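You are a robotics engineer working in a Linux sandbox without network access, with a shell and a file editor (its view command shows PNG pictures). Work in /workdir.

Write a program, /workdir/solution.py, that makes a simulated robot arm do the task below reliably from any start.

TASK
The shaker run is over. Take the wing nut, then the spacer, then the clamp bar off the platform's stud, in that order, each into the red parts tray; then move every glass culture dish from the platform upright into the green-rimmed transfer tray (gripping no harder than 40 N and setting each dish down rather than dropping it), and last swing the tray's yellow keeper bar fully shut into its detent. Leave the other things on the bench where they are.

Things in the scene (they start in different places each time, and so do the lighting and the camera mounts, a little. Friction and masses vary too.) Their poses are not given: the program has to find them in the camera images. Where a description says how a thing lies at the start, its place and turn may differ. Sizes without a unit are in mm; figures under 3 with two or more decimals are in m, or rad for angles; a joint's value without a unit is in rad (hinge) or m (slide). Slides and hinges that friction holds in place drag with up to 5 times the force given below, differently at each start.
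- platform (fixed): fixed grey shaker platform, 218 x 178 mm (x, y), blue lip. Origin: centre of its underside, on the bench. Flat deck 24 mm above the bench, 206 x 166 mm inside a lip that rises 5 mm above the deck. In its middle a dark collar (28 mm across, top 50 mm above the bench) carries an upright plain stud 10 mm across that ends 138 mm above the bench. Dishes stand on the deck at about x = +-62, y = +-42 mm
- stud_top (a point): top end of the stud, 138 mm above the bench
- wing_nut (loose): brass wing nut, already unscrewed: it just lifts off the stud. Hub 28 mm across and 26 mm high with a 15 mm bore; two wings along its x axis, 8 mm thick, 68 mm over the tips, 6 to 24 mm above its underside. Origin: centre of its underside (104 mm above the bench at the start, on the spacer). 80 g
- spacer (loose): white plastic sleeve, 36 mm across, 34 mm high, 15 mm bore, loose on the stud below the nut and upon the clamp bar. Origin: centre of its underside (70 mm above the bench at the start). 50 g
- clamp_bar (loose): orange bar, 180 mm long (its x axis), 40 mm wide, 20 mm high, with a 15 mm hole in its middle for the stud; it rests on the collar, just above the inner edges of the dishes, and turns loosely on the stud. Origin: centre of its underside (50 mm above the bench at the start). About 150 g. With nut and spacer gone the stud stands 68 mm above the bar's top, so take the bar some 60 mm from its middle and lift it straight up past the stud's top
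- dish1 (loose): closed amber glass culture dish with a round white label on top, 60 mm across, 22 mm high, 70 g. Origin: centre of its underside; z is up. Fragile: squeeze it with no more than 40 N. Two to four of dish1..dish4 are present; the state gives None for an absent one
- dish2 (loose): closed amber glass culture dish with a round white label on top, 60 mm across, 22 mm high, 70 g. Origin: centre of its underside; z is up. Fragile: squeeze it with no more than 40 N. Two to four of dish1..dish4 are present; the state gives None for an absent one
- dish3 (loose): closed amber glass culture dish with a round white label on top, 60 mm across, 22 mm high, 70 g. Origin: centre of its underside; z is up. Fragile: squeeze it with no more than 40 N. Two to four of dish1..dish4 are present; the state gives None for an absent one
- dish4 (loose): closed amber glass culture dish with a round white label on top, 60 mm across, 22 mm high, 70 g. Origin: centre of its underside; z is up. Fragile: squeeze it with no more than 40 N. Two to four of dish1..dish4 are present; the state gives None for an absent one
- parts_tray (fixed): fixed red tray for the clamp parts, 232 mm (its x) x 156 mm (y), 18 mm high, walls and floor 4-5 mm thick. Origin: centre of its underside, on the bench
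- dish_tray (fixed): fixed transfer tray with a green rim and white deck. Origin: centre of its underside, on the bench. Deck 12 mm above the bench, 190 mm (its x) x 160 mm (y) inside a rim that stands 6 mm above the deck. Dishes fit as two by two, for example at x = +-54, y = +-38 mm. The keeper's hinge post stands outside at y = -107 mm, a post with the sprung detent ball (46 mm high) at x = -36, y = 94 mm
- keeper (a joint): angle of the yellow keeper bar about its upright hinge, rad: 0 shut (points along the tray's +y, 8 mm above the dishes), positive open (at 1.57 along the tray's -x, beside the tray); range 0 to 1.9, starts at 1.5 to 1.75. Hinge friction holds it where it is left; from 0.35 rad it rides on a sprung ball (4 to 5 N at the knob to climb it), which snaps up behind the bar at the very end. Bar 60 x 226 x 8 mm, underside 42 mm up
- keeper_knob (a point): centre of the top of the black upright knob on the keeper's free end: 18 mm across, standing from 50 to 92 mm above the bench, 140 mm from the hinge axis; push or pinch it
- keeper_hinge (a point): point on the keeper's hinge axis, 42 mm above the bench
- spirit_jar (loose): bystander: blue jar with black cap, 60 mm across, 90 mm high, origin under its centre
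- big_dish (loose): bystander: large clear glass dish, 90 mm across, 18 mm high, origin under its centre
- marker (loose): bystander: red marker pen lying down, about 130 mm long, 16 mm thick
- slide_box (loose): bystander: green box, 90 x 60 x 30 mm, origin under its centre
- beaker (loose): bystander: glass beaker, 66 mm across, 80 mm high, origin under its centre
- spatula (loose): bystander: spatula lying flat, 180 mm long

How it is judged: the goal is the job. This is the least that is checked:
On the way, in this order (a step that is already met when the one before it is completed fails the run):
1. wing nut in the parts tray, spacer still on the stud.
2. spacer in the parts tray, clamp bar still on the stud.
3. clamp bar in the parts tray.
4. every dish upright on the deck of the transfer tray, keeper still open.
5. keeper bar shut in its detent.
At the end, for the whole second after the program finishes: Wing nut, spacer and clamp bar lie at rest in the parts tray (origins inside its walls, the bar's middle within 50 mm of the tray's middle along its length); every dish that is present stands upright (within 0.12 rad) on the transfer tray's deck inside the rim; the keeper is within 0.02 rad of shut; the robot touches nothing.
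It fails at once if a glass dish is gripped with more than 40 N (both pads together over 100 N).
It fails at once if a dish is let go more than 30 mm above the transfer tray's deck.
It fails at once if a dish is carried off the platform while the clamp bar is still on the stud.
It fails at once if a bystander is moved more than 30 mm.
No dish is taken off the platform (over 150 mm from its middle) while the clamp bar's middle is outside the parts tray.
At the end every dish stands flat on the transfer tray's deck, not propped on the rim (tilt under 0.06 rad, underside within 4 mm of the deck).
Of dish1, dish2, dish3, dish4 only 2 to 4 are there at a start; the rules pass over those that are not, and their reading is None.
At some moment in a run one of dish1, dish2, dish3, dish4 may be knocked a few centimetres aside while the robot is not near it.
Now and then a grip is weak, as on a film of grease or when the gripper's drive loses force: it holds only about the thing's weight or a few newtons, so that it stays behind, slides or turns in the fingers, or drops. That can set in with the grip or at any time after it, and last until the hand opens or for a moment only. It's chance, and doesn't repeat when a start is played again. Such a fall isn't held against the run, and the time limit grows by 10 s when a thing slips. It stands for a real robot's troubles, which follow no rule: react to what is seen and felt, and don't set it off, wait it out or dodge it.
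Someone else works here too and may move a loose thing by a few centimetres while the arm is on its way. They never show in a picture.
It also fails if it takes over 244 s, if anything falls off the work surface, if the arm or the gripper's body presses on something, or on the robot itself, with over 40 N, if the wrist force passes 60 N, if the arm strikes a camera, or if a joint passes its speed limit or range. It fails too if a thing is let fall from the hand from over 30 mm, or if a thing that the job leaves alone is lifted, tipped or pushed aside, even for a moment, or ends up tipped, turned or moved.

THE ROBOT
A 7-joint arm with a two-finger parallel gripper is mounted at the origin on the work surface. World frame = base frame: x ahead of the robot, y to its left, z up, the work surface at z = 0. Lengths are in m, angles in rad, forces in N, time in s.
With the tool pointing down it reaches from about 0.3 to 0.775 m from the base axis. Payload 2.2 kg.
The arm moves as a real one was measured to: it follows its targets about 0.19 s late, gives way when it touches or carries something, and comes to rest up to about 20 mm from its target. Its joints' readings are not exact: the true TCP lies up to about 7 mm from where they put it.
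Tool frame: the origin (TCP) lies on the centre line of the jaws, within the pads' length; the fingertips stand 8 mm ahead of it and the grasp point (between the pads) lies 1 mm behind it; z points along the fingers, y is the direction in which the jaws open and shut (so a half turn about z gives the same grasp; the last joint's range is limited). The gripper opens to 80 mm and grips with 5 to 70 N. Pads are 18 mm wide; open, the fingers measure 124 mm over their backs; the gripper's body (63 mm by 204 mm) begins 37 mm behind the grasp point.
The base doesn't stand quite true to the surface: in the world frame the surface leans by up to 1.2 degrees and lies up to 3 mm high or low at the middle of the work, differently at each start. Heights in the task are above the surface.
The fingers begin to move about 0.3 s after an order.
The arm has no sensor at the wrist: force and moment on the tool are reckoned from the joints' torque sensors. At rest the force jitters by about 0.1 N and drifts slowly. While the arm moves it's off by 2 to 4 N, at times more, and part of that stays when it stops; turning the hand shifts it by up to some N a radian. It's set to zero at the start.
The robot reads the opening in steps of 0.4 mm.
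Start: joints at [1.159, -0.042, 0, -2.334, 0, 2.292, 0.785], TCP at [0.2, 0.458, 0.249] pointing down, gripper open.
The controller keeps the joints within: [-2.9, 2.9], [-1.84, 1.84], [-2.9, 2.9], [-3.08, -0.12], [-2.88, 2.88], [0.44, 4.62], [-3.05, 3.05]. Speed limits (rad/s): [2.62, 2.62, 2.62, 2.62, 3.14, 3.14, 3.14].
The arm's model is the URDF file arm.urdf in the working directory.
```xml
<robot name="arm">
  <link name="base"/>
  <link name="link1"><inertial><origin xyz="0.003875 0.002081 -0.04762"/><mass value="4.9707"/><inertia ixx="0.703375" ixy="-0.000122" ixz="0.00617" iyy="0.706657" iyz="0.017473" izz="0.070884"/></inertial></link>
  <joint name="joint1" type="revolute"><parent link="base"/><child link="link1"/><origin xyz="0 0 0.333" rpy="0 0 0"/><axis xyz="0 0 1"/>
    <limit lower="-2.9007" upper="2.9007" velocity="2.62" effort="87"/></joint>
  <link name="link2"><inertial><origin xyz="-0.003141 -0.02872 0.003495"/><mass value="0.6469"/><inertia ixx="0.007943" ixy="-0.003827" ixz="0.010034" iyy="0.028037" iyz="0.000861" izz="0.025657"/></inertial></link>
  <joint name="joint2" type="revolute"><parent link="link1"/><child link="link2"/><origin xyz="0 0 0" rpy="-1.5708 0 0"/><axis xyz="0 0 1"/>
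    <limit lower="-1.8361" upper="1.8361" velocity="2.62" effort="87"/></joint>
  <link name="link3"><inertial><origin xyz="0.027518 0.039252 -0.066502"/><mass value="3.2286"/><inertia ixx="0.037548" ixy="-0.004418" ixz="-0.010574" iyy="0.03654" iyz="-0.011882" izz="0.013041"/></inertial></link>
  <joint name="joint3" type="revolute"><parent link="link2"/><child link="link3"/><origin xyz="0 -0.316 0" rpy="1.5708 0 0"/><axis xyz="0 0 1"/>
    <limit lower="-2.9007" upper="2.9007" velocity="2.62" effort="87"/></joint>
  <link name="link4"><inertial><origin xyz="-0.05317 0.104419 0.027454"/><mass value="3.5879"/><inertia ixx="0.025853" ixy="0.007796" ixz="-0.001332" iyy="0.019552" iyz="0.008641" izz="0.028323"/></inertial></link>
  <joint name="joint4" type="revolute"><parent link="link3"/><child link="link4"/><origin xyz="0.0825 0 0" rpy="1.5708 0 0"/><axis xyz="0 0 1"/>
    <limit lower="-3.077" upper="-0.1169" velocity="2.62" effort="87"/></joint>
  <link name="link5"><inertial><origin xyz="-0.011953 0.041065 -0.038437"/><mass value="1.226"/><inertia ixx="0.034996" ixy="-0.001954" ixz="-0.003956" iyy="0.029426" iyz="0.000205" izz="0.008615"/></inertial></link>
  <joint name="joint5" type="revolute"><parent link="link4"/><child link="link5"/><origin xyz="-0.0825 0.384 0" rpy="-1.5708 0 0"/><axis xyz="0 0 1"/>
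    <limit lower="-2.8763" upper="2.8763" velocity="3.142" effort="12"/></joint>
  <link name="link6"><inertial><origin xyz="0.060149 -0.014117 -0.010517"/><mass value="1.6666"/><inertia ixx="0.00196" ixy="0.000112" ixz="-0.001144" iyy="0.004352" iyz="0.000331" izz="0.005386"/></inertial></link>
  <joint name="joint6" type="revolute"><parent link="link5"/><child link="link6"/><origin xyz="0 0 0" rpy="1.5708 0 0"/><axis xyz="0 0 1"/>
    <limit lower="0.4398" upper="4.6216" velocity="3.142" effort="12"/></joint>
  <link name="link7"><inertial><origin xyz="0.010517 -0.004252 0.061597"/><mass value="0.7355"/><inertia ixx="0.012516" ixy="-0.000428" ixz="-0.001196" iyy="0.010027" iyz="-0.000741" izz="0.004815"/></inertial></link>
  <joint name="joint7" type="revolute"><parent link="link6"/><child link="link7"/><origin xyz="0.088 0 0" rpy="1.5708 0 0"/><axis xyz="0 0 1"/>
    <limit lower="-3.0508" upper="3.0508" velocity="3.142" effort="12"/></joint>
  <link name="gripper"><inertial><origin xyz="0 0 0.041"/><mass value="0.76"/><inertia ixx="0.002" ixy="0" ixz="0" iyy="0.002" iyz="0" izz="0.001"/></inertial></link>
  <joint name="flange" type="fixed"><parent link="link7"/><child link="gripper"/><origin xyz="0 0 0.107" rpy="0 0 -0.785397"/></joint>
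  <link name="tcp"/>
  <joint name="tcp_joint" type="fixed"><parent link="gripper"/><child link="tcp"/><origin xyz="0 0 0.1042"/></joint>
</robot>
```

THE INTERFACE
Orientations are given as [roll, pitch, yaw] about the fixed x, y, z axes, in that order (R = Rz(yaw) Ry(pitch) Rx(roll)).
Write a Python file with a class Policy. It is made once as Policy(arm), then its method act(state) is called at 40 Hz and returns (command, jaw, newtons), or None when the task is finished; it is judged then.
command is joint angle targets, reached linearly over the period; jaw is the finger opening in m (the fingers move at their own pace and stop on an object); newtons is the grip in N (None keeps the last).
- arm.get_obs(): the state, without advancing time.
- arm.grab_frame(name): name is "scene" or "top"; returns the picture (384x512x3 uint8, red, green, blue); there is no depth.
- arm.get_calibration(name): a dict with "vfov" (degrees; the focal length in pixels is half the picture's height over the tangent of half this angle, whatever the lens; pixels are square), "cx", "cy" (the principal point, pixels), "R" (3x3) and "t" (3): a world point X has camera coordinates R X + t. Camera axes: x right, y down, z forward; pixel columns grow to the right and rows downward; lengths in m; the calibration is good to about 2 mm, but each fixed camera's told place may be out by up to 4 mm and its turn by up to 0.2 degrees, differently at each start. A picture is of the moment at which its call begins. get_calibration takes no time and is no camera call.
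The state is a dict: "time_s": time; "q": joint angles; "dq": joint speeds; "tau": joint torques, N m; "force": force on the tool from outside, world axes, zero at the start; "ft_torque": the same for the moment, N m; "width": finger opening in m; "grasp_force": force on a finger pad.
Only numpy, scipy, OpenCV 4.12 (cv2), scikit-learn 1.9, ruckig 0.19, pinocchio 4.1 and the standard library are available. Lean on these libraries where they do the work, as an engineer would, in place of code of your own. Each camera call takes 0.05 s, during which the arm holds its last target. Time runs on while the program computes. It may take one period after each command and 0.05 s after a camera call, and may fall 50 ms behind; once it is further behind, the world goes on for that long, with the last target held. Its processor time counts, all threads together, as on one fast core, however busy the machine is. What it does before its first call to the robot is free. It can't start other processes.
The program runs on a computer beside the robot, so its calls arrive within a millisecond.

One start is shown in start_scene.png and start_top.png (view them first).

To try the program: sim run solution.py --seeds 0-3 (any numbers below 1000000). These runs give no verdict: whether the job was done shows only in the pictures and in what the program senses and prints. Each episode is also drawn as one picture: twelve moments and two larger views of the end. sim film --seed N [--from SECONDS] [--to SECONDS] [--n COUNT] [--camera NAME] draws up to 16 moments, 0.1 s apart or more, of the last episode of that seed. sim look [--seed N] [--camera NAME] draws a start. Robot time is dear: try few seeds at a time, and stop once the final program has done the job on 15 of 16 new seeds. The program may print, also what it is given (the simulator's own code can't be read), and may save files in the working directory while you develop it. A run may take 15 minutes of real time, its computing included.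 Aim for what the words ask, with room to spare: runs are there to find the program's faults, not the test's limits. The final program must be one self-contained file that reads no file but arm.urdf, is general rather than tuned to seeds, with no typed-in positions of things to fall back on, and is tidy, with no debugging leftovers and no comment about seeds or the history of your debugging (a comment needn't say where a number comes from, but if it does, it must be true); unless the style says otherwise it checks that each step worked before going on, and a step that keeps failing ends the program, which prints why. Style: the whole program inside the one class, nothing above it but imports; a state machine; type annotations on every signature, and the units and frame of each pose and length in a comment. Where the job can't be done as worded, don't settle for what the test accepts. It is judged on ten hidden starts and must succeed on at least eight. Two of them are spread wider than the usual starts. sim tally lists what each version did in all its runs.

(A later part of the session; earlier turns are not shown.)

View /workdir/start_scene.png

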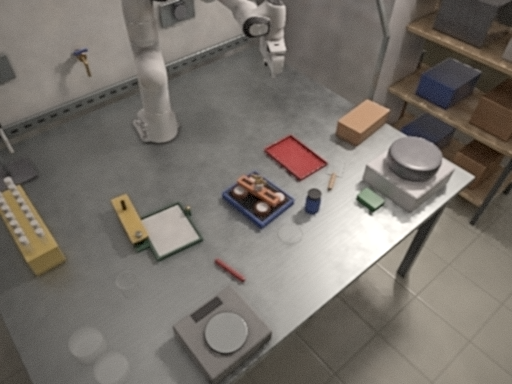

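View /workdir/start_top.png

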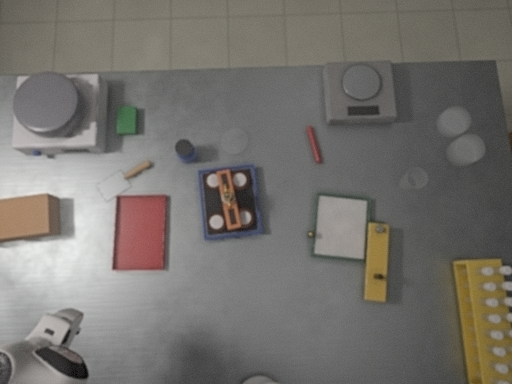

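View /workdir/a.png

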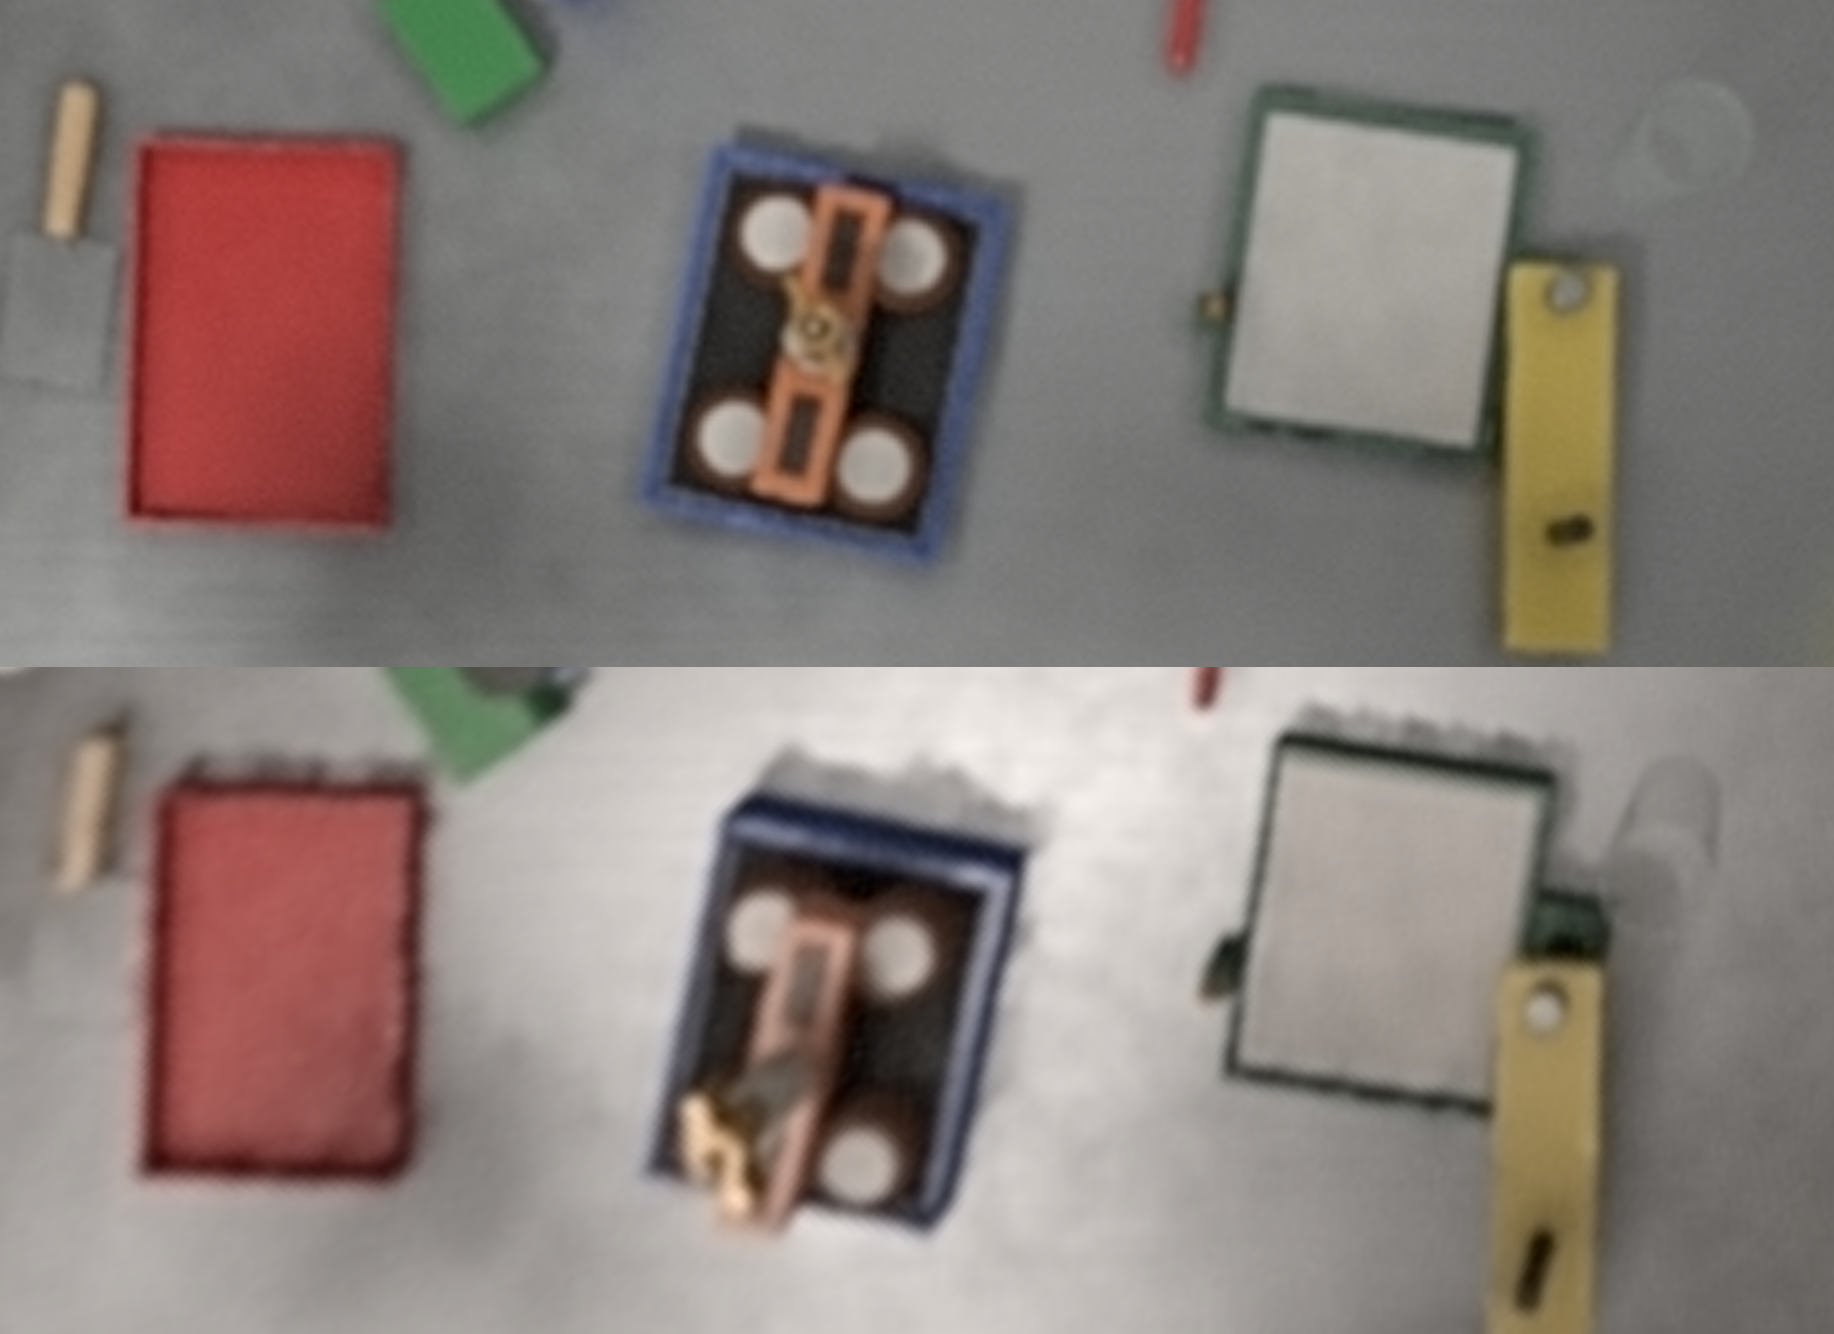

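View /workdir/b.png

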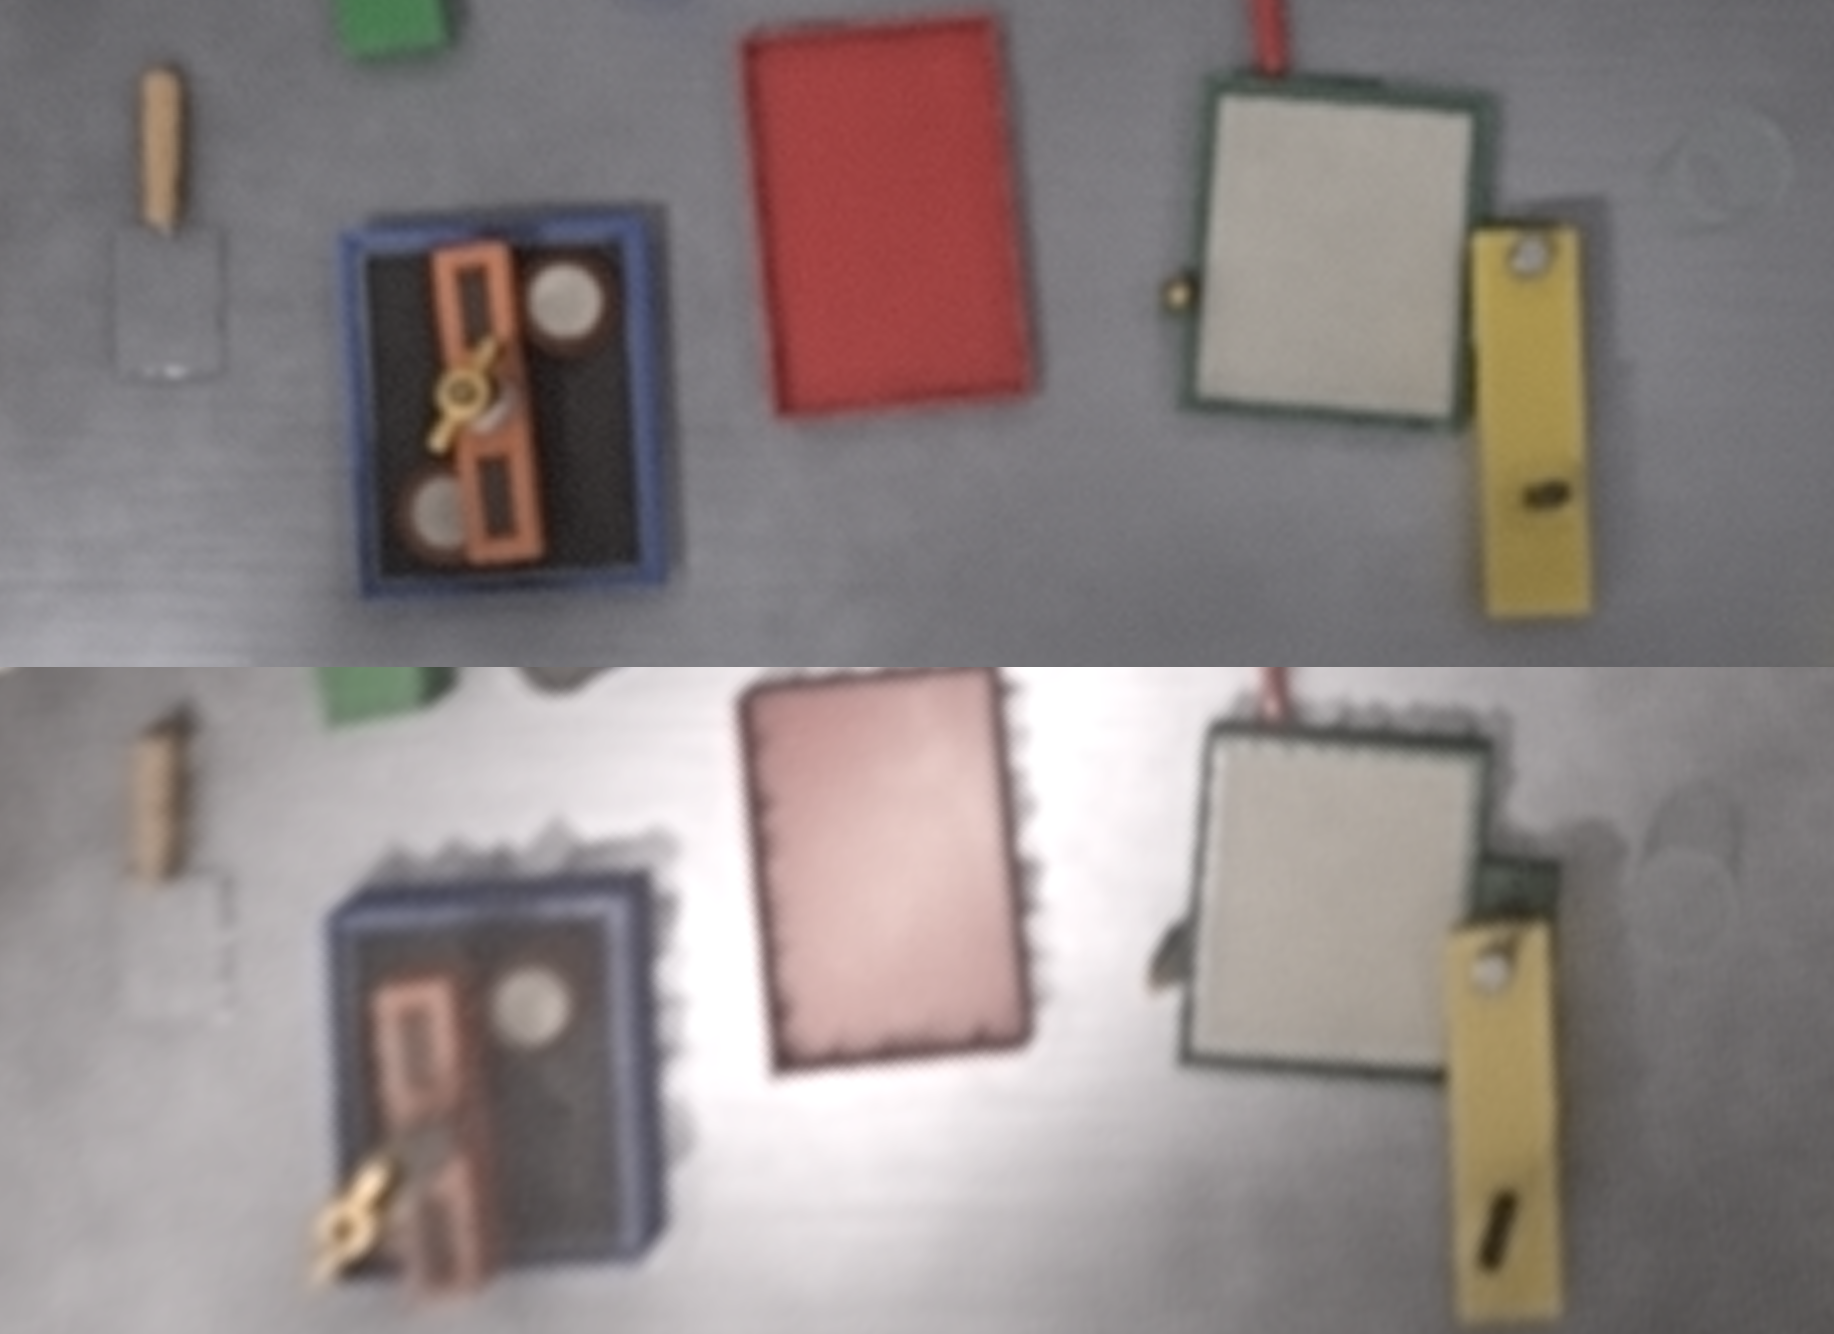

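```bash
cd /workdir; cat > dyn.py <<'E'
import numpy as np, pickle, pinocchio as pin
class Policy:
    def __init__(s, arm):
        s.arm=arm; s.m=pin.buildModelFromUrdf('arm.urdf'); s.d=s.m.createData(); s.f=s.m.getFrameId('tcp')
        s.log=[]; s.g=None; s.ims=[]
    def fk(s,q):
        pin.framesForwardKinematics(s.m,s.d,q); return s.d.oMf[s.f].copy()
    def ik(s,p,yaw,q):
        R=pin.rpy.rpyToMatrix(np.pi,0,yaw); q=q.copy(); I=[0,1,3,4,5,6]; q[2]=0
        for _ in range(10):
            T=s.fk(q); e=np.r_[p-T.translation,pin.log3(R@T.rotation.T)]
            J=pin.computeFrameJacobian(s.m,s.d,q,s.f,pin.LOCAL_WORLD_ALIGNED)
            q[I]+=np.linalg.solve(J[:,I],e)
        return q
    def run(s):
        q=s.st['q'].copy(); T=s.fk(q); x=np.r_[T.translation,pin.rpy.matrixToRpy(T.rotation)[2]]
        jaw=0.08
        for tgt,dur,j in [((.5,.2,.25,0),2,.08),((.5,.2,.18,0),2,0),((.51,.2,.18,0),1,0.08),((.51,.21,.18,0),1,0.04),((.51,.21,.25,1),1.5,.08),((.6,-.25,.25,-1),2,.08),((.6,-.25,.18,-1),1,.08),((.4,0,.2,0),1.5,.08),((.68,0,.2,0),3,.08)]:
            tgt=np.array(tgt); n=int(dur*40); x0=x
            for i in range(n+40):
                u=min(1,(i+1)/n); u=u**3*(10-15*u+6*u*u); x=x0+(tgt-x0)*u
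                q=s.ik(x[:3],x[3],q); yield q,j
            s.ims.append((s.arm.grab_frame('top'),s.arm.grab_frame('scene')))
        for k in range(7):
            for sg in (1,0):
              for i in range(24):
                qq=q.copy(); qq[k]+=sg*0.06*min(1,(i+1)/3); yield qq,.08
    def act(s, st):
        s.st=st
        if s.g is None: s.g=s.run()
        try: q,j=next(s.g)
        except StopIteration:
            pickle.dump((s.log,s.ims),open('data/dyn.pkl','wb')); return None
        s.log.append(dict(st,cmd=q,jaw=j)); return q,j,20
E
sim run dyn.py --seeds 1; python - <<'E'
import pickle,numpy as np,cv2
from dyn import Policy
np.set_printoptions(precision=1,suppress=True,linewidth=200)
P=Policy(None); L,ims=pickle.load(open('data/dyn.pkl','rb'))
for l in L[:1000:8]:
    print('%.2f'%l['time_s'],P.fk(l['cmd']).translation*1e3,(P.fk(l['q']).translation-P.fk(l['cmd']).translation)*1e3,(l['q']-l['cmd'])*1e3,l['force'],'%.1f %.1f'%(l['width']*1e3,l['grasp_force']))
cv2.imwrite('a.png',np.vstack([np.hstack([ims[i][c] for i in (1,6,7,8)]) for c in (0,1)])[...,::-1])
E
```

View /workdir/a.png

```text
seed 1: ran (34.6 s)
  peaks (forces smoothed over 0.04 s; joint_speed as a share of its limit): {'wrist_N': 3.18, 'joint_speed': 0.43}
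seed 1 drawn, picture: /workdir/pics/film_25_1.png
1 run
0.00 [199.9 457.7 245.7] [-0.  0. -0.] [-0.1  3.2  0.1  5.7  0.  -9.6 -0. ] [0. 0. 0.] 80.4 0.0
0.20 [203.5 454.6 245.8] [-3.7  2.9 -0.8] [  9.    8.5   0.1  10.1   0.  -10.3  -4.8] [ 0.1  0.1 -0.1] 80.4 0.0
0.40 [220.3 440.2 246. ] [-18.1  15.3  -2.8] [ 46.1  27.1   0.1  27.4   0.  -12.8 -26. ] [-0.8  1.8  0.2] 80.0 0.0
0.60 [253.9 411.3 246.5] [-34.7  33.1  -6.1] [ 94.8  52.6   0.1  49.4   0.  -15.9 -49.9] [-0.6  1.2 -0.9] 80.0 0.0
0.80 [301.7 370.3 247.2] [-46.9  47.8  -9. ] [137.4  60.4  -1.1  51.    0.  -16.6 -69.4] [-2.2  1.6 -0.5] 80.0 0.0
1.00 [357.  322.8 248. ] [-52.5  53.5  -8.5] [159.   33.6  -3.8  20.8   0.  -12.9 -84.9] [-2.6  0.9  1. ] 80.0 0.0
1.20 [411.2 276.3 248.7] [-52.7  48.5  -8. ] [150.1  -9.1  -5.7 -28.4   0.   -3.8 -95.7] [-2.6  1.   0.9] 80.0 0.0
1.40 [455.9 237.9 249.4] [-48.9  34.8  -4.7] [115.8 -54.4  -6.5 -76.5   0.    9.2 -96.4] [-3.2 -1.1  0.5] 80.0 0.0
1.60 [485.4 212.6 249.8] [-35.7  20.7  -2.3] [ 72.2 -60.6  -6.5 -82.3   0.   21.3 -80.2] [-3.5  0.1 -0.4] 80.0 0.0
1.80 [498.2 201.5 250. ] [-17.7   7.1  -4. ] [ 31.8 -33.8  -6.5 -56.1   0.   27.6 -52.7] [-5.8  0.7 -0.8] 80.0 0.0
2.00 [500. 200. 250.] [-4.  -1.3 -6. ] [  7.   -6.1  -6.5 -27.2   0.   28.5 -28.1] [-4.7  0.7  1.7] 80.0 0.0
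2.20 [500. 200. 250.] [-0.8 -1.7 -6.5] [  4.2   2.1  -6.5 -18.3   0.   28.5 -17.4] [-5.8  0.2 -0.6] 80.0 0.0
2.40 [500. 200. 250.] [-0.6 -1.6 -6.3] [  4.2   2.1  -6.5 -17.7   0.   28.5 -15.2] [-5.8  0.8 -0.5] 80.0 0.0
2.60 [500. 200. 250.] [-0.6 -1.6 -6.3] [  4.2   2.1  -6.5 -17.7   0.   28.5 -14.8] [-6.   0.9 -0.7] 80.0 0.0
2.80 [500. 200. 250.] [-0.6 -1.6 -6.3] [  4.2   2.1  -6.5 -17.7   0.   28.5 -14.8] [-6.   1.  -0.7] 80.0 0.0
3.00 [500. 200. 250.] [-0.6 -1.6 -6.3] [  4.2   2.1  -6.5 -17.7   0.   28.5 -14.8] [-6.1  1.  -0.7] 80.0 0.0
3.30 [500.  200.  249.2] [-0.6 -1.6 -5.5] [  4.2   0.9  -6.5 -16.9   0.   26.5 -14.8] [-6.1  0.9 -0.7] 80.0 0.0
3.50 [500.  200.  245.2] [-0.6 -1.6 -1.7] [  4.2  -4.6  -6.5 -13.    0.   16.9 -14.8] [-5.8  1.2 -0.8] 73.8 0.0
3.70 [500.  200.  237.4] [-1.  -1.8  3.7] [  4.2 -11.7  -6.5  -5.6   0.   -2.3 -14.7] [-5.1  1.3 -1.1] 54.3 0.0
3.90 [500.  200.  226.3] [-2.1 -2.2  8.5] [  4.2 -17.2  -6.5   4.2   0.  -29.4 -14.6] [-5.3  1.7  0.7] 34.4 0.0
4.10 [500.  200.  213.4] [-1.9 -2.1 11.8] [  4.2 -19.   -6.5  14.1   0.  -50.  -14.5] [-5.1  2.  -0.5] 14.5 0.0
4.30 [500.  200.  200.7] [-0.7 -1.7 11.7] [  4.2 -16.1  -6.5  18.1   0.  -52.3 -14.5] [-5.4  1.3  0.9] 0.4 0.0
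4.50 [500.  200.  190.3] [-0.6 -1.7  8.7] [  4.2 -11.3  -6.5  16.3   0.  -46.7 -14.5] [-4.8 -0.7  0.3] 0.4 0.0
4.70 [500.  200.  183.4] [-0.6 -1.7  4.8] [  4.2  -4.5  -6.5  14.1   0.  -38.2 -14.5] [-5.6  0.4  0.6] 0.4 0.0
4.90 [500.  200.  180.4] [-0.5 -1.7  0.7] [  4.2   3.5  -6.5  12.7   0.  -29.2 -14.4] [-4.7  0.6  2.1] 0.4 0.0
5.10 [500. 200. 180.] [-0.3 -1.6 -2.1] [  4.2   9.3  -6.5  12.2   0.  -23.2 -14.4] [-4.5  0.3  1.8] 0.4 0.0
5.30 [500. 200. 180.] [-0.2 -1.6 -2.5] [  4.2  10.2  -6.5  12.2   0.  -22.2 -14.4] [-4.5  0.6  2.3] 0.4 0.0
5.50 [500. 200. 180.] [-0.2 -1.5 -2.5] [  4.2  10.2  -6.5  12.2   0.  -22.1 -14.4] [-4.6  0.5  2.4] 0.4 0.0
5.70 [500. 200. 180.] [-0.2 -1.5 -2.5] [  4.2  10.2  -6.5  12.2   0.  -22.1 -14.4] [-4.6  0.6  2.4] 0.4 0.0
5.90 [500. 200. 180.] [-0.2 -1.5 -2.5] [  4.2  10.2  -6.5  12.2   0.  -22.1 -14.4] [-4.6  0.6  2.5] 0.4 0.0
6.10 [500. 200. 180.] [-0.2 -1.6 -2.5] [  4.2  10.2  -6.5  12.2   0.  -22.1 -14.4] [-4.7  0.6  2.5] 0.4 0.0
6.40 [500.8 200.  180. ] [-1.  -1.5 -2.5] [  4.7   8.3  -6.5   9.6   0.  -21.2 -13.9] [-4.7  0.5  2.5] 0.4 0.0
6.60 [503.6 200.  180. ] [-3.7 -1.5 -2.5] [  6.7   1.8  -6.5   0.1   0.  -18.  -11.9] [-4.5  0.6  2.4] 6.5 0.0
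6.80 [507.2 200.  180. ] [-7.2 -1.5 -2.5] [  9.1  -6.3  -6.5 -12.1   0.  -13.1  -9.5] [-4.4  0.7  2.4] 26.1 0.0
7.00 [509.6 200.  180. ] [-8.5 -1.6 -2.9] [  9.7  -9.2  -6.5 -17.5   0.   -9.7  -7.9] [-3.9  1.   2.4] 46.0 0.0
7.20 [510. 200. 180.] [-6.4 -1.7 -3. ] [  8.2  -4.9  -6.5 -12.    0.   -9.3  -7.6] [-5.1  0.   1.4] 66.2 0.0
7.40 [510. 200. 180.] [-5.4 -1.5 -3.3] [ 7.7 -1.9 -6.5 -8.8  0.  -9.3 -7.6] [-5.5 -0.1  1.6] 79.6 0.0
7.60 [510. 200. 180.] [-5.4 -1.5 -3.4] [ 7.7 -1.6 -6.5 -8.5  0.  -9.3 -7.6] [-5.8  0.   1.6] 80.0 0.0
7.80 [510. 200. 180.] [-5.3 -1.5 -3.3] [ 7.7 -1.6 -6.5 -8.5  0.  -9.3 -7.6] [-5.7 -0.   1.7] 80.0 0.0
8.00 [510. 200. 180.] [-5.3 -1.5 -3.3] [ 7.7 -1.6 -6.5 -8.5  0.  -9.3 -7.6] [-5.7 -0.1  1.7] 80.0 0.0
8.20 [510. 200. 180.] [-5.3 -1.5 -3.3] [ 7.7 -1.6 -6.5 -8.5  0.  -9.3 -7.6] [-5.7 -0.   1.7] 80.0 0.0
8.50 [510.  200.8 180. ] [-5.3 -2.3 -3.3] [ 6.4 -2.3 -6.5 -9.5  0.  -9.  -9. ] [-5.6 -0.   1.7] 80.0 0.0
8.70 [510.  203.6 180. ] [-5.2 -5.  -3.2] [  1.6  -4.7  -6.5 -12.8   0.   -7.8 -13.8] [-5.9 -0.1  1.7] 73.8 0.0
8.90 [510.  207.2 180. ] [-4.3 -8.3 -3.1] [ -4.5  -6.3  -6.4 -15.1   0.   -6.2 -19.9] [-6.2 -0.1  2. ] 54.3 0.0
9.10 [510.  209.6 180. ] [-3.6 -8.7 -3.2] [ -8.   -5.3  -4.2 -14.1   0.   -5.2 -21.9] [-5.5 -0.8  1.1] 40.5 0.0
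9.30 [510. 210. 180.] [-3.4 -6.5 -3.4] [ -5.2  -2.8  -3.3 -11.2   0.   -5.  -18.6] [-5.3 -0.   1.1] 40.2 0.0
9.50 [510. 210. 180.] [-3.3 -5.7 -3.5] [ -3.9  -1.7  -3.3  -9.9   0.   -5.  -17.4] [-5.2 -0.5  1.1] 39.8 0.0
9.70 [510. 210. 180.] [-3.3 -5.6 -3.5] [ -3.9  -1.6  -3.3  -9.8   0.   -5.  -17.4] [-5.2 -0.3  1.3] 39.8 0.0
9.90 [510. 210. 180.] [-3.3 -5.6 -3.5] [ -3.9  -1.6  -3.3  -9.8   0.   -5.  -17.4] [-5.4 -0.3  1.3] 39.8 0.0
10.10 [510. 210. 180.] [-3.3 -5.6 -3.5] [ -3.9  -1.6  -3.3  -9.8   0.   -5.  -17.4] [-5.4 -0.3  1.3] 39.8 0.0
10.30 [510. 210. 180.] [-3.3 -5.6 -3.5] [ -3.9  -1.6  -3.3  -9.8   0.   -5.  -17.4] [-5.3 -0.4  1.3] 39.8 0.0
10.60 [510.  210.  181.9] [-3.3 -5.6 -5.3] [ -3.9   1.8  -3.3 -10.7   0.   -0.7   9.2] [-5.2 -0.3  1.2] 39.8 0.0
10.80 [510.  210.  189.9] [ -2.7  -4.7 -12.6] [ -3.3  16.4  -2.6 -12.8   0.   18.  113.2] [-4.6 -0.9  1.1] 46.3 0.0
11.00 [510.  210.  204.3] [  0.5  -2.5 -23.5] [ -2.4  41.2  -2.2 -12.9   0.   51.4 216.4] [-3.9  0.2 -1.1] 65.5 0.0
11.20 [510.  210.  221.5] [  3.7  -1.2 -31. ] [ -2.4  58.8  -2.2 -11.8   0.   73.  270.8] [-4.  -1.1 -0.9] 79.6 0.0
11.40 [510. 210. 237.] [  4.7  -0.8 -28.5] [ -2.4  54.1  -2.2 -10.9   0.   68.9 255.9] [-2.  -0.4 -0.2] 80.0 0.0
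11.60 [510.  210.  246.8] [  4.7  -0.8 -20.8] [ -2.4  39.2  -2.2  -9.    0.   54.3 178.6] [-1.3  0.5 -1.5] 80.0 0.0
11.80 [510.  210.  249.9] [  4.4  -0.9 -13.1] [-2.4 25.7 -2.2 -5.3  0.  38.5 78.8] [-1.4 -0.3 -1.9] 80.0 0.0
12.00 [510. 210. 250.] [ 4.2 -1.  -9.9] [-2.4 20.3 -2.2 -3.4  0.  31.6 23.1] [ 0.1 -1.  -1.2] 80.0 0.0
12.20 [510. 210. 250.] [  4.1  -1.  -10. ] [-2.4 20.3 -2.2 -3.4  0.  31.  12.2] [ 0.3 -1.  -1.1] 80.0 0.0
12.40 [510. 210. 250.] [  4.1  -1.  -10. ] [-2.4 20.3 -2.2 -3.4  0.  31.  10.5] [ 0.2 -1.1 -0.8] 80.0 0.0
12.60 [510. 210. 250.] [  4.1  -1.  -10. ] [-2.4 20.3 -2.2 -3.4  0.  31.  10.2] [ 0.1 -1.  -0.6] 80.0 0.0
12.80 [510. 210. 250.] [  4.1  -1.  -10. ] [-2.4 20.3 -2.2 -3.4  0.  30.9 10.1] [ 0.1 -0.9 -0.6] 80.0 0.0
13.10 [510.2 209.  250. ] [  3.9  -0.  -10. ] [-0.5 20.8 -2.2 -2.7  0.  30.8  7.6] [ 0.1 -1.  -0.5] 80.0 0.0
13.30 [513.  194.8 250. ] [  1.1  14.2 -10. ] [ 25.3  28.1  -2.2   6.8   0.   28.4 -28.4] [ 0.  -0.7 -0.5] 80.0 0.0
13.50 [520.5 156.1 250. ] [ -3.1  43.9 -10. ] [  79.6   42.4   -2.2   25.8    0.    22.8 -100.1] [-0.8  3.   1.4] 80.0 0.0
13.70 [532.9  92.8 250. ] [-4.3 70.4 -9.6] [ 129.4   45.2   -2.3   30.8    0.    19.5 -169.6] [-1.4  2.3 -1.3] 80.0 0.0
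13.90 [548.7  12.2 250. ] [-6.3 85.4 -9.2] [ 159.6   17.6   -3.8   -4.2    0.    26.1 -226.8] [-3.4  2.4 -0.9] 80.0 0.0
14.10 [565.4 -73.3 250. ] [-13.4  87.1  -8.2] [ 159.8  -40.8   -5.9  -80.3    0.    46.2 -260.5] [-4.4  0.7 -1. ] 80.0 0.0
14.30 [ 580.6 -150.6  250. ] [-19.9  78.   -3.3] [ 132.1  -97.4   -6.9 -148.3    0.    64.9 -259.9] [-6.3  0.7 -1.4] 80.0 0.0
14.50 [ 591.8 -208.2  250. ] [-19.5  59.3  -1.6] [  90.8 -107.2   -7.  -163.1    0.    71.4 -217.7] [-7.2  3.2 -0.4] 80.0 0.0
14.70 [ 598.1 -240.4  250. ] [-14.7  33.5  -3.3] [  48.4  -76.8   -7.  -126.8    0.    63.  -144.4] [-6.8  3.1  0. ] 80.0 0.0
14.90 [ 600.  -249.8  250. ] [-8.3  9.7 -5.5] [ 16.  -32.5  -7.  -66.8   0.   44.7 -67.9] [-8.2  5.4 -0.3] 80.0 0.0
15.10 [ 600. -250.  250.] [-3.3  0.2 -6.6] [  5.1  -6.5  -7.  -30.1   0.   32.5 -26. ] [-8.2  2.9  0.5] 80.0 0.0
15.30 [ 600. -250.  250.] [-2.1 -0.3 -6.2] [  5.1  -2.9  -6.9 -23.4   0.   29.2 -16.1] [-8.3  3.8 -0.4] 80.0 0.0
15.50 [ 600. -250.  250.] [-2.  -0.4 -5.9] [  5.1  -2.9  -6.9 -22.7   0.   28.5 -14.5] [-7.9  3.6 -0.4] 80.0 0.0
15.70 [ 600. -250.  250.] [-2.  -0.4 -5.9] [  5.1  -2.9  -6.9 -22.7   0.   28.4 -14.2] [-8.1  3.5 -0.5] 80.0 0.0
15.90 [ 600. -250.  250.] [-2.  -0.4 -5.9] [  5.1  -2.9  -6.9 -22.7   0.   28.4 -14.2] [-8.2  3.6 -0.6] 80.0 0.0
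16.20 [ 600.  -250.   248.9] [-2.  -0.4 -4.8] [  5.1  -4.1  -6.9 -21.5   0.   26.  -14.2] [-8.4  3.5 -0.5] 80.0 0.0
16.40 [ 600.  -250.   236.2] [-2.1 -0.3  7.3] [  5.1 -17.8  -6.9  -9.1   0.   -0.9 -14.2] [-8.5  3.   0. ] 80.0 0.0
16.60 [ 600.  -250.   211.7] [-3.2  0.2 23.1] [  5.1 -34.9  -6.9  11.    0.  -51.6 -14. ] [-7.8  4.6  2.2] 80.0 0.0
16.80 [ 600.  -250.   189.2] [-2.6 -0.1 23.6] [  5.1 -31.7  -6.9  19.8   0.  -66.8 -13.9] [-7.8  3.4  1.9] 80.0 0.0
17.00 [ 600.  -250.   180.3] [-2.3 -0.3  6.6] [  5.1  -6.2  -6.9  13.6   0.  -39.1 -13.9] [-8.1  4.   0.4] 80.0 0.0
17.20 [ 600. -250.  180.] [-2.  -0.5 -5.1] [  5.1  13.   -6.9  11.7   0.  -20.2 -13.8] [-7.5  5.8  0.9] 80.0 0.0
17.40 [ 600. -250.  180.] [-1.7 -0.6 -5.4] [  5.1  13.7  -6.9  11.7   0.  -18.3 -13.8] [-7.4  5.6  1.2] 80.0 0.0
17.60 [ 600. -250.  180.] [-1.6 -0.6 -5.4] [  5.1  13.7  -6.9  11.7   0.  -18.1 -13.7] [-7.4  5.6  1.3] 80.0 0.0
17.80 [ 600. -250.  180.] [-1.6 -0.6 -5.4] [  5.1  13.7  -6.9  11.7   0.  -18.1 -13.7] [-7.5  5.7  1.3] 80.0 0.0
18.00 [ 600. -250.  180.] [-1.6 -0.6 -5.4] [  5.1  13.7  -6.9  11.7   0.  -18.1 -13.7] [-7.5  5.8  1.3] 80.0 0.0
18.30 [ 599.  -248.7  180.1] [-0.6 -1.9 -5.5] [  3.9  17.8  -6.9  18.1   0.  -20.3  -9.9] [-7.4  5.6  1.3] 80.0 0.0
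18.50 [ 585.7 -232.1  181.4] [ 12.7 -18.1  -7.1] [-12.3  70.2  -6.3  97.9   0.  -47.7  40.3] [-7.6  5.1  1.6] 80.0 0.0
18.70 [ 553.  -191.2  184.7] [ 39.7 -47.1 -14. ] [-47.4 171.7  -2.  234.    0.  -83.1 124.3] [-5.5  2.8  0.3] 80.0 0.0
18.90 [ 506.2 -132.8  189.4] [ 63.4 -67.5 -18.8] [-82.2 246.4   0.6 314.7   0.  -92.9 174.2] [-5.6  0.5  0.1] 80.0 0.0
19.10 [457.8 -72.3 194.2] [ 71.2 -67.2 -17.5] [-104.6  259.5    3.3  303.4    0.   -73.9  173.1] [-5.4  2.  -0. ] 80.0 0.0
19.30 [420.7 -25.9 197.9] [ 58.1 -48.2 -13.7] [-98.1 213.    6.  222.5   0.  -44.7 131. ] [-5.5  1.7 -1. ] 80.0 0.0
19.50 [402.6  -3.3 199.7] [ 31.5 -21.5  -9.8] [-55.6 129.4   7.  120.5   0.  -26.8  77.8] [-5.8  0.8  1.1] 80.0 0.0
19.70 [400.  -0. 200.] [ 8.5 -2.  -6.5] [-11.5  54.    7.   44.    0.  -21.2  37.2] [-6.9  0.1  0.5] 80.0 0.0
19.90 [400.   0. 200.] [ 1.8  0.7 -5.3] [ -4.5  29.8   7.   21.    0.  -18.5  19.4] [-4.5 -1.  -1. ] 80.0 0.0
20.10 [400.   0. 200.] [ 1.6  0.7 -5.4] [ -4.5  29.4   7.   20.3   0.  -17.6  15.3] [-4.4 -1.2 -1. ] 80.0 0.0
20.30 [400.   0. 200.] [ 1.7  0.7 -5.4] [ -4.5  29.4   7.   20.3   0.  -17.5  14.7] [-4.5 -1.1 -1. ] 80.0 0.0
20.50 [400.   0. 200.] [ 1.7  0.7 -5.4] [ -4.5  29.4   7.   20.3   0.  -17.5  14.6] [-4.4 -1.  -1.1] 80.0 0.0
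20.70 [400.  -0. 200.] [ 1.7  0.7 -5.4] [ -4.5  29.4   7.   20.3   0.  -17.5  14.6] [-4.4 -1.2 -1. ] 80.0 0.0
21.00 [401.1   0.  200. ] [ 0.6  0.7 -5.4] [ -4.5  26.3   7.   17.    0.  -17.4  14.6] [-4.4 -1.2 -1. ] 80.0 0.0
21.20 [406.4   0.  200. ] [-4.5  0.7 -5.3] [ -4.5  10.4   7.    0.6   0.  -15.7  14.6] [-4.  -1.4 -1.3] 80.0 0.0
21.40 [418.1  -0.  200. ] [-15.    0.7  -4.7] [ -4.5 -23.8   7.  -35.1   0.   -9.6  14.5] [-5.2 -1.  -0.9] 80.0 0.0
21.60 [436.9  -0.  200. ] [-26.4   0.8  -1.9] [ -4.5 -65.6   7.  -75.    0.   -3.5  14.5] [-5.1 -0.1  0.3] 80.0 0.0
21.80 [462.3  -0.  200. ] [-34.6   0.9  -0.1] [  -4.5  -93.2    7.  -107.2    0.     8.6   14.5] [-5.1  1.   0.2] 80.0 0.0
22.00 [492.9   0.  200. ] [-40.2   1.    0.1] [  -4.5 -108.5    7.  -134.7    0.    28.9   14.5] [-6.2  0.1 -1.1] 80.0 0.0
22.20 [526.9  -0.  200. ] [-42.8   1.2  -0.4] [  -4.5 -116.1    7.  -158.3    0.    56.9   14.5] [-6.1 -0.6 -0.6] 80.0 0.0
22.40 [561.8  -0.  200. ] [-44.2   1.3  -1. ] [  -4.5 -118.4    7.  -172.8    0.    71.5   14.4] [-6.3  0.7  0.3] 80.0 0.0
22.60 [595.1  -0.  200. ] [-42.9   1.5  -1. ] [  -4.5 -116.     7.  -177.1    0.    77.5   14.4] [-6.8  1.9  0.3] 80.0 0.0
22.80 [624.6   0.  200. ] [-39.    1.5  -1.4] [  -4.5 -107.6    7.  -171.6    0.    79.1   14.3] [-5.4  0.9  0.5] 80.0 0.0
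23.00 [648.5  -0.  200. ] [-32.9   1.6  -2.1] [  -4.5  -92.9    7.  -155.1    0.    75.7   14.2] [-7.5  1.2  0.9] 80.0 0.0
23.20 [665.5   0.  200. ] [-25.    1.6  -3. ] [  -4.5  -72.6    7.  -127.7    0.    67.2   14.1] [-4.5  1.6  0.2] 80.0 0.0
23.40 [675.5   0.  200. ] [-16.5   1.6  -3.9] [ -4.5 -48.7   7.  -92.6   0.   55.   13.9] [-5.4 -0.  -0.5] 80.0 0.0
23.60 [679.5   0.  200. ] [-8.8  1.5 -4.7] [ -4.5 -25.4   7.  -57.1   0.   42.2  13.9] [-5.3  1.4 -0.1] 80.0 0.0
23.80 [680.  -0. 200.] [-3.6  1.5 -5.2] [ -4.5  -9.4   7.  -32.4   0.   33.3  13.8] [-4.9  0.5 -0.4] 80.0 0.0
24.00 [680.  -0. 200.] [-2.1  1.5 -5.3] [ -4.5  -4.7   7.  -24.8   0.   30.4  13.8] [-4.8  0.7 -0.4] 80.0 0.0
24.20 [680.  -0. 200.] [-1.9  1.5 -5.1] [ -4.5  -4.4   7.  -23.9   0.   29.7  13.8] [-5.1  0.5 -0.5] 80.0 0.0
24.40 [680.  -0. 200.] [-1.9  1.5 -5.1] [ -4.5  -4.4   7.  -23.9   0.   29.7  13.8] [-5.1  0.6 -0.5] 80.0 0.0
24.60 [680.  -0. 200.] [-1.9  1.5 -5.1] [ -4.5  -4.4   7.  -23.9   0.   29.7  13.8] [-5.1  0.6 -0.5] 80.0 0.0
24.80 [679.9  13.6 200. ] [ -1.8 -12.1  -5.1] [-24.5  -4.4   7.  -23.9   0.   29.7  13.8] [-5.1  0.6 -0.5] 80.0 0.0
25.10 [678.8  40.8 200. ] [ -0.8 -29.   -5.1] [-49.5  -4.3   7.  -23.6   0.   29.1   4.4] [-3.  -0.9 -0.3] 80.0 0.0
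25.30 [678.8  40.8 200. ] [-2.   2.9 -5. ] [ -2.4  -4.1   7.  -23.2   0.   29.1   4.4] [-3.8  1.5  0.2] 80.0 0.0
25.50 [680.   0. 200.] [-3.3 45.3 -5. ] [ 61.9  -4.1   5.1 -23.2   0.   29.1   4.4] [-4.2  1.  -0.8] 80.0 0.0
25.70 [680.   0. 200.] [-2.3 26.2 -5. ] [ 39.4  -4.1  -0.7 -23.2   0.   29.1   6.3] [-2.3  3.7 -0.1] 80.0 0.0
```

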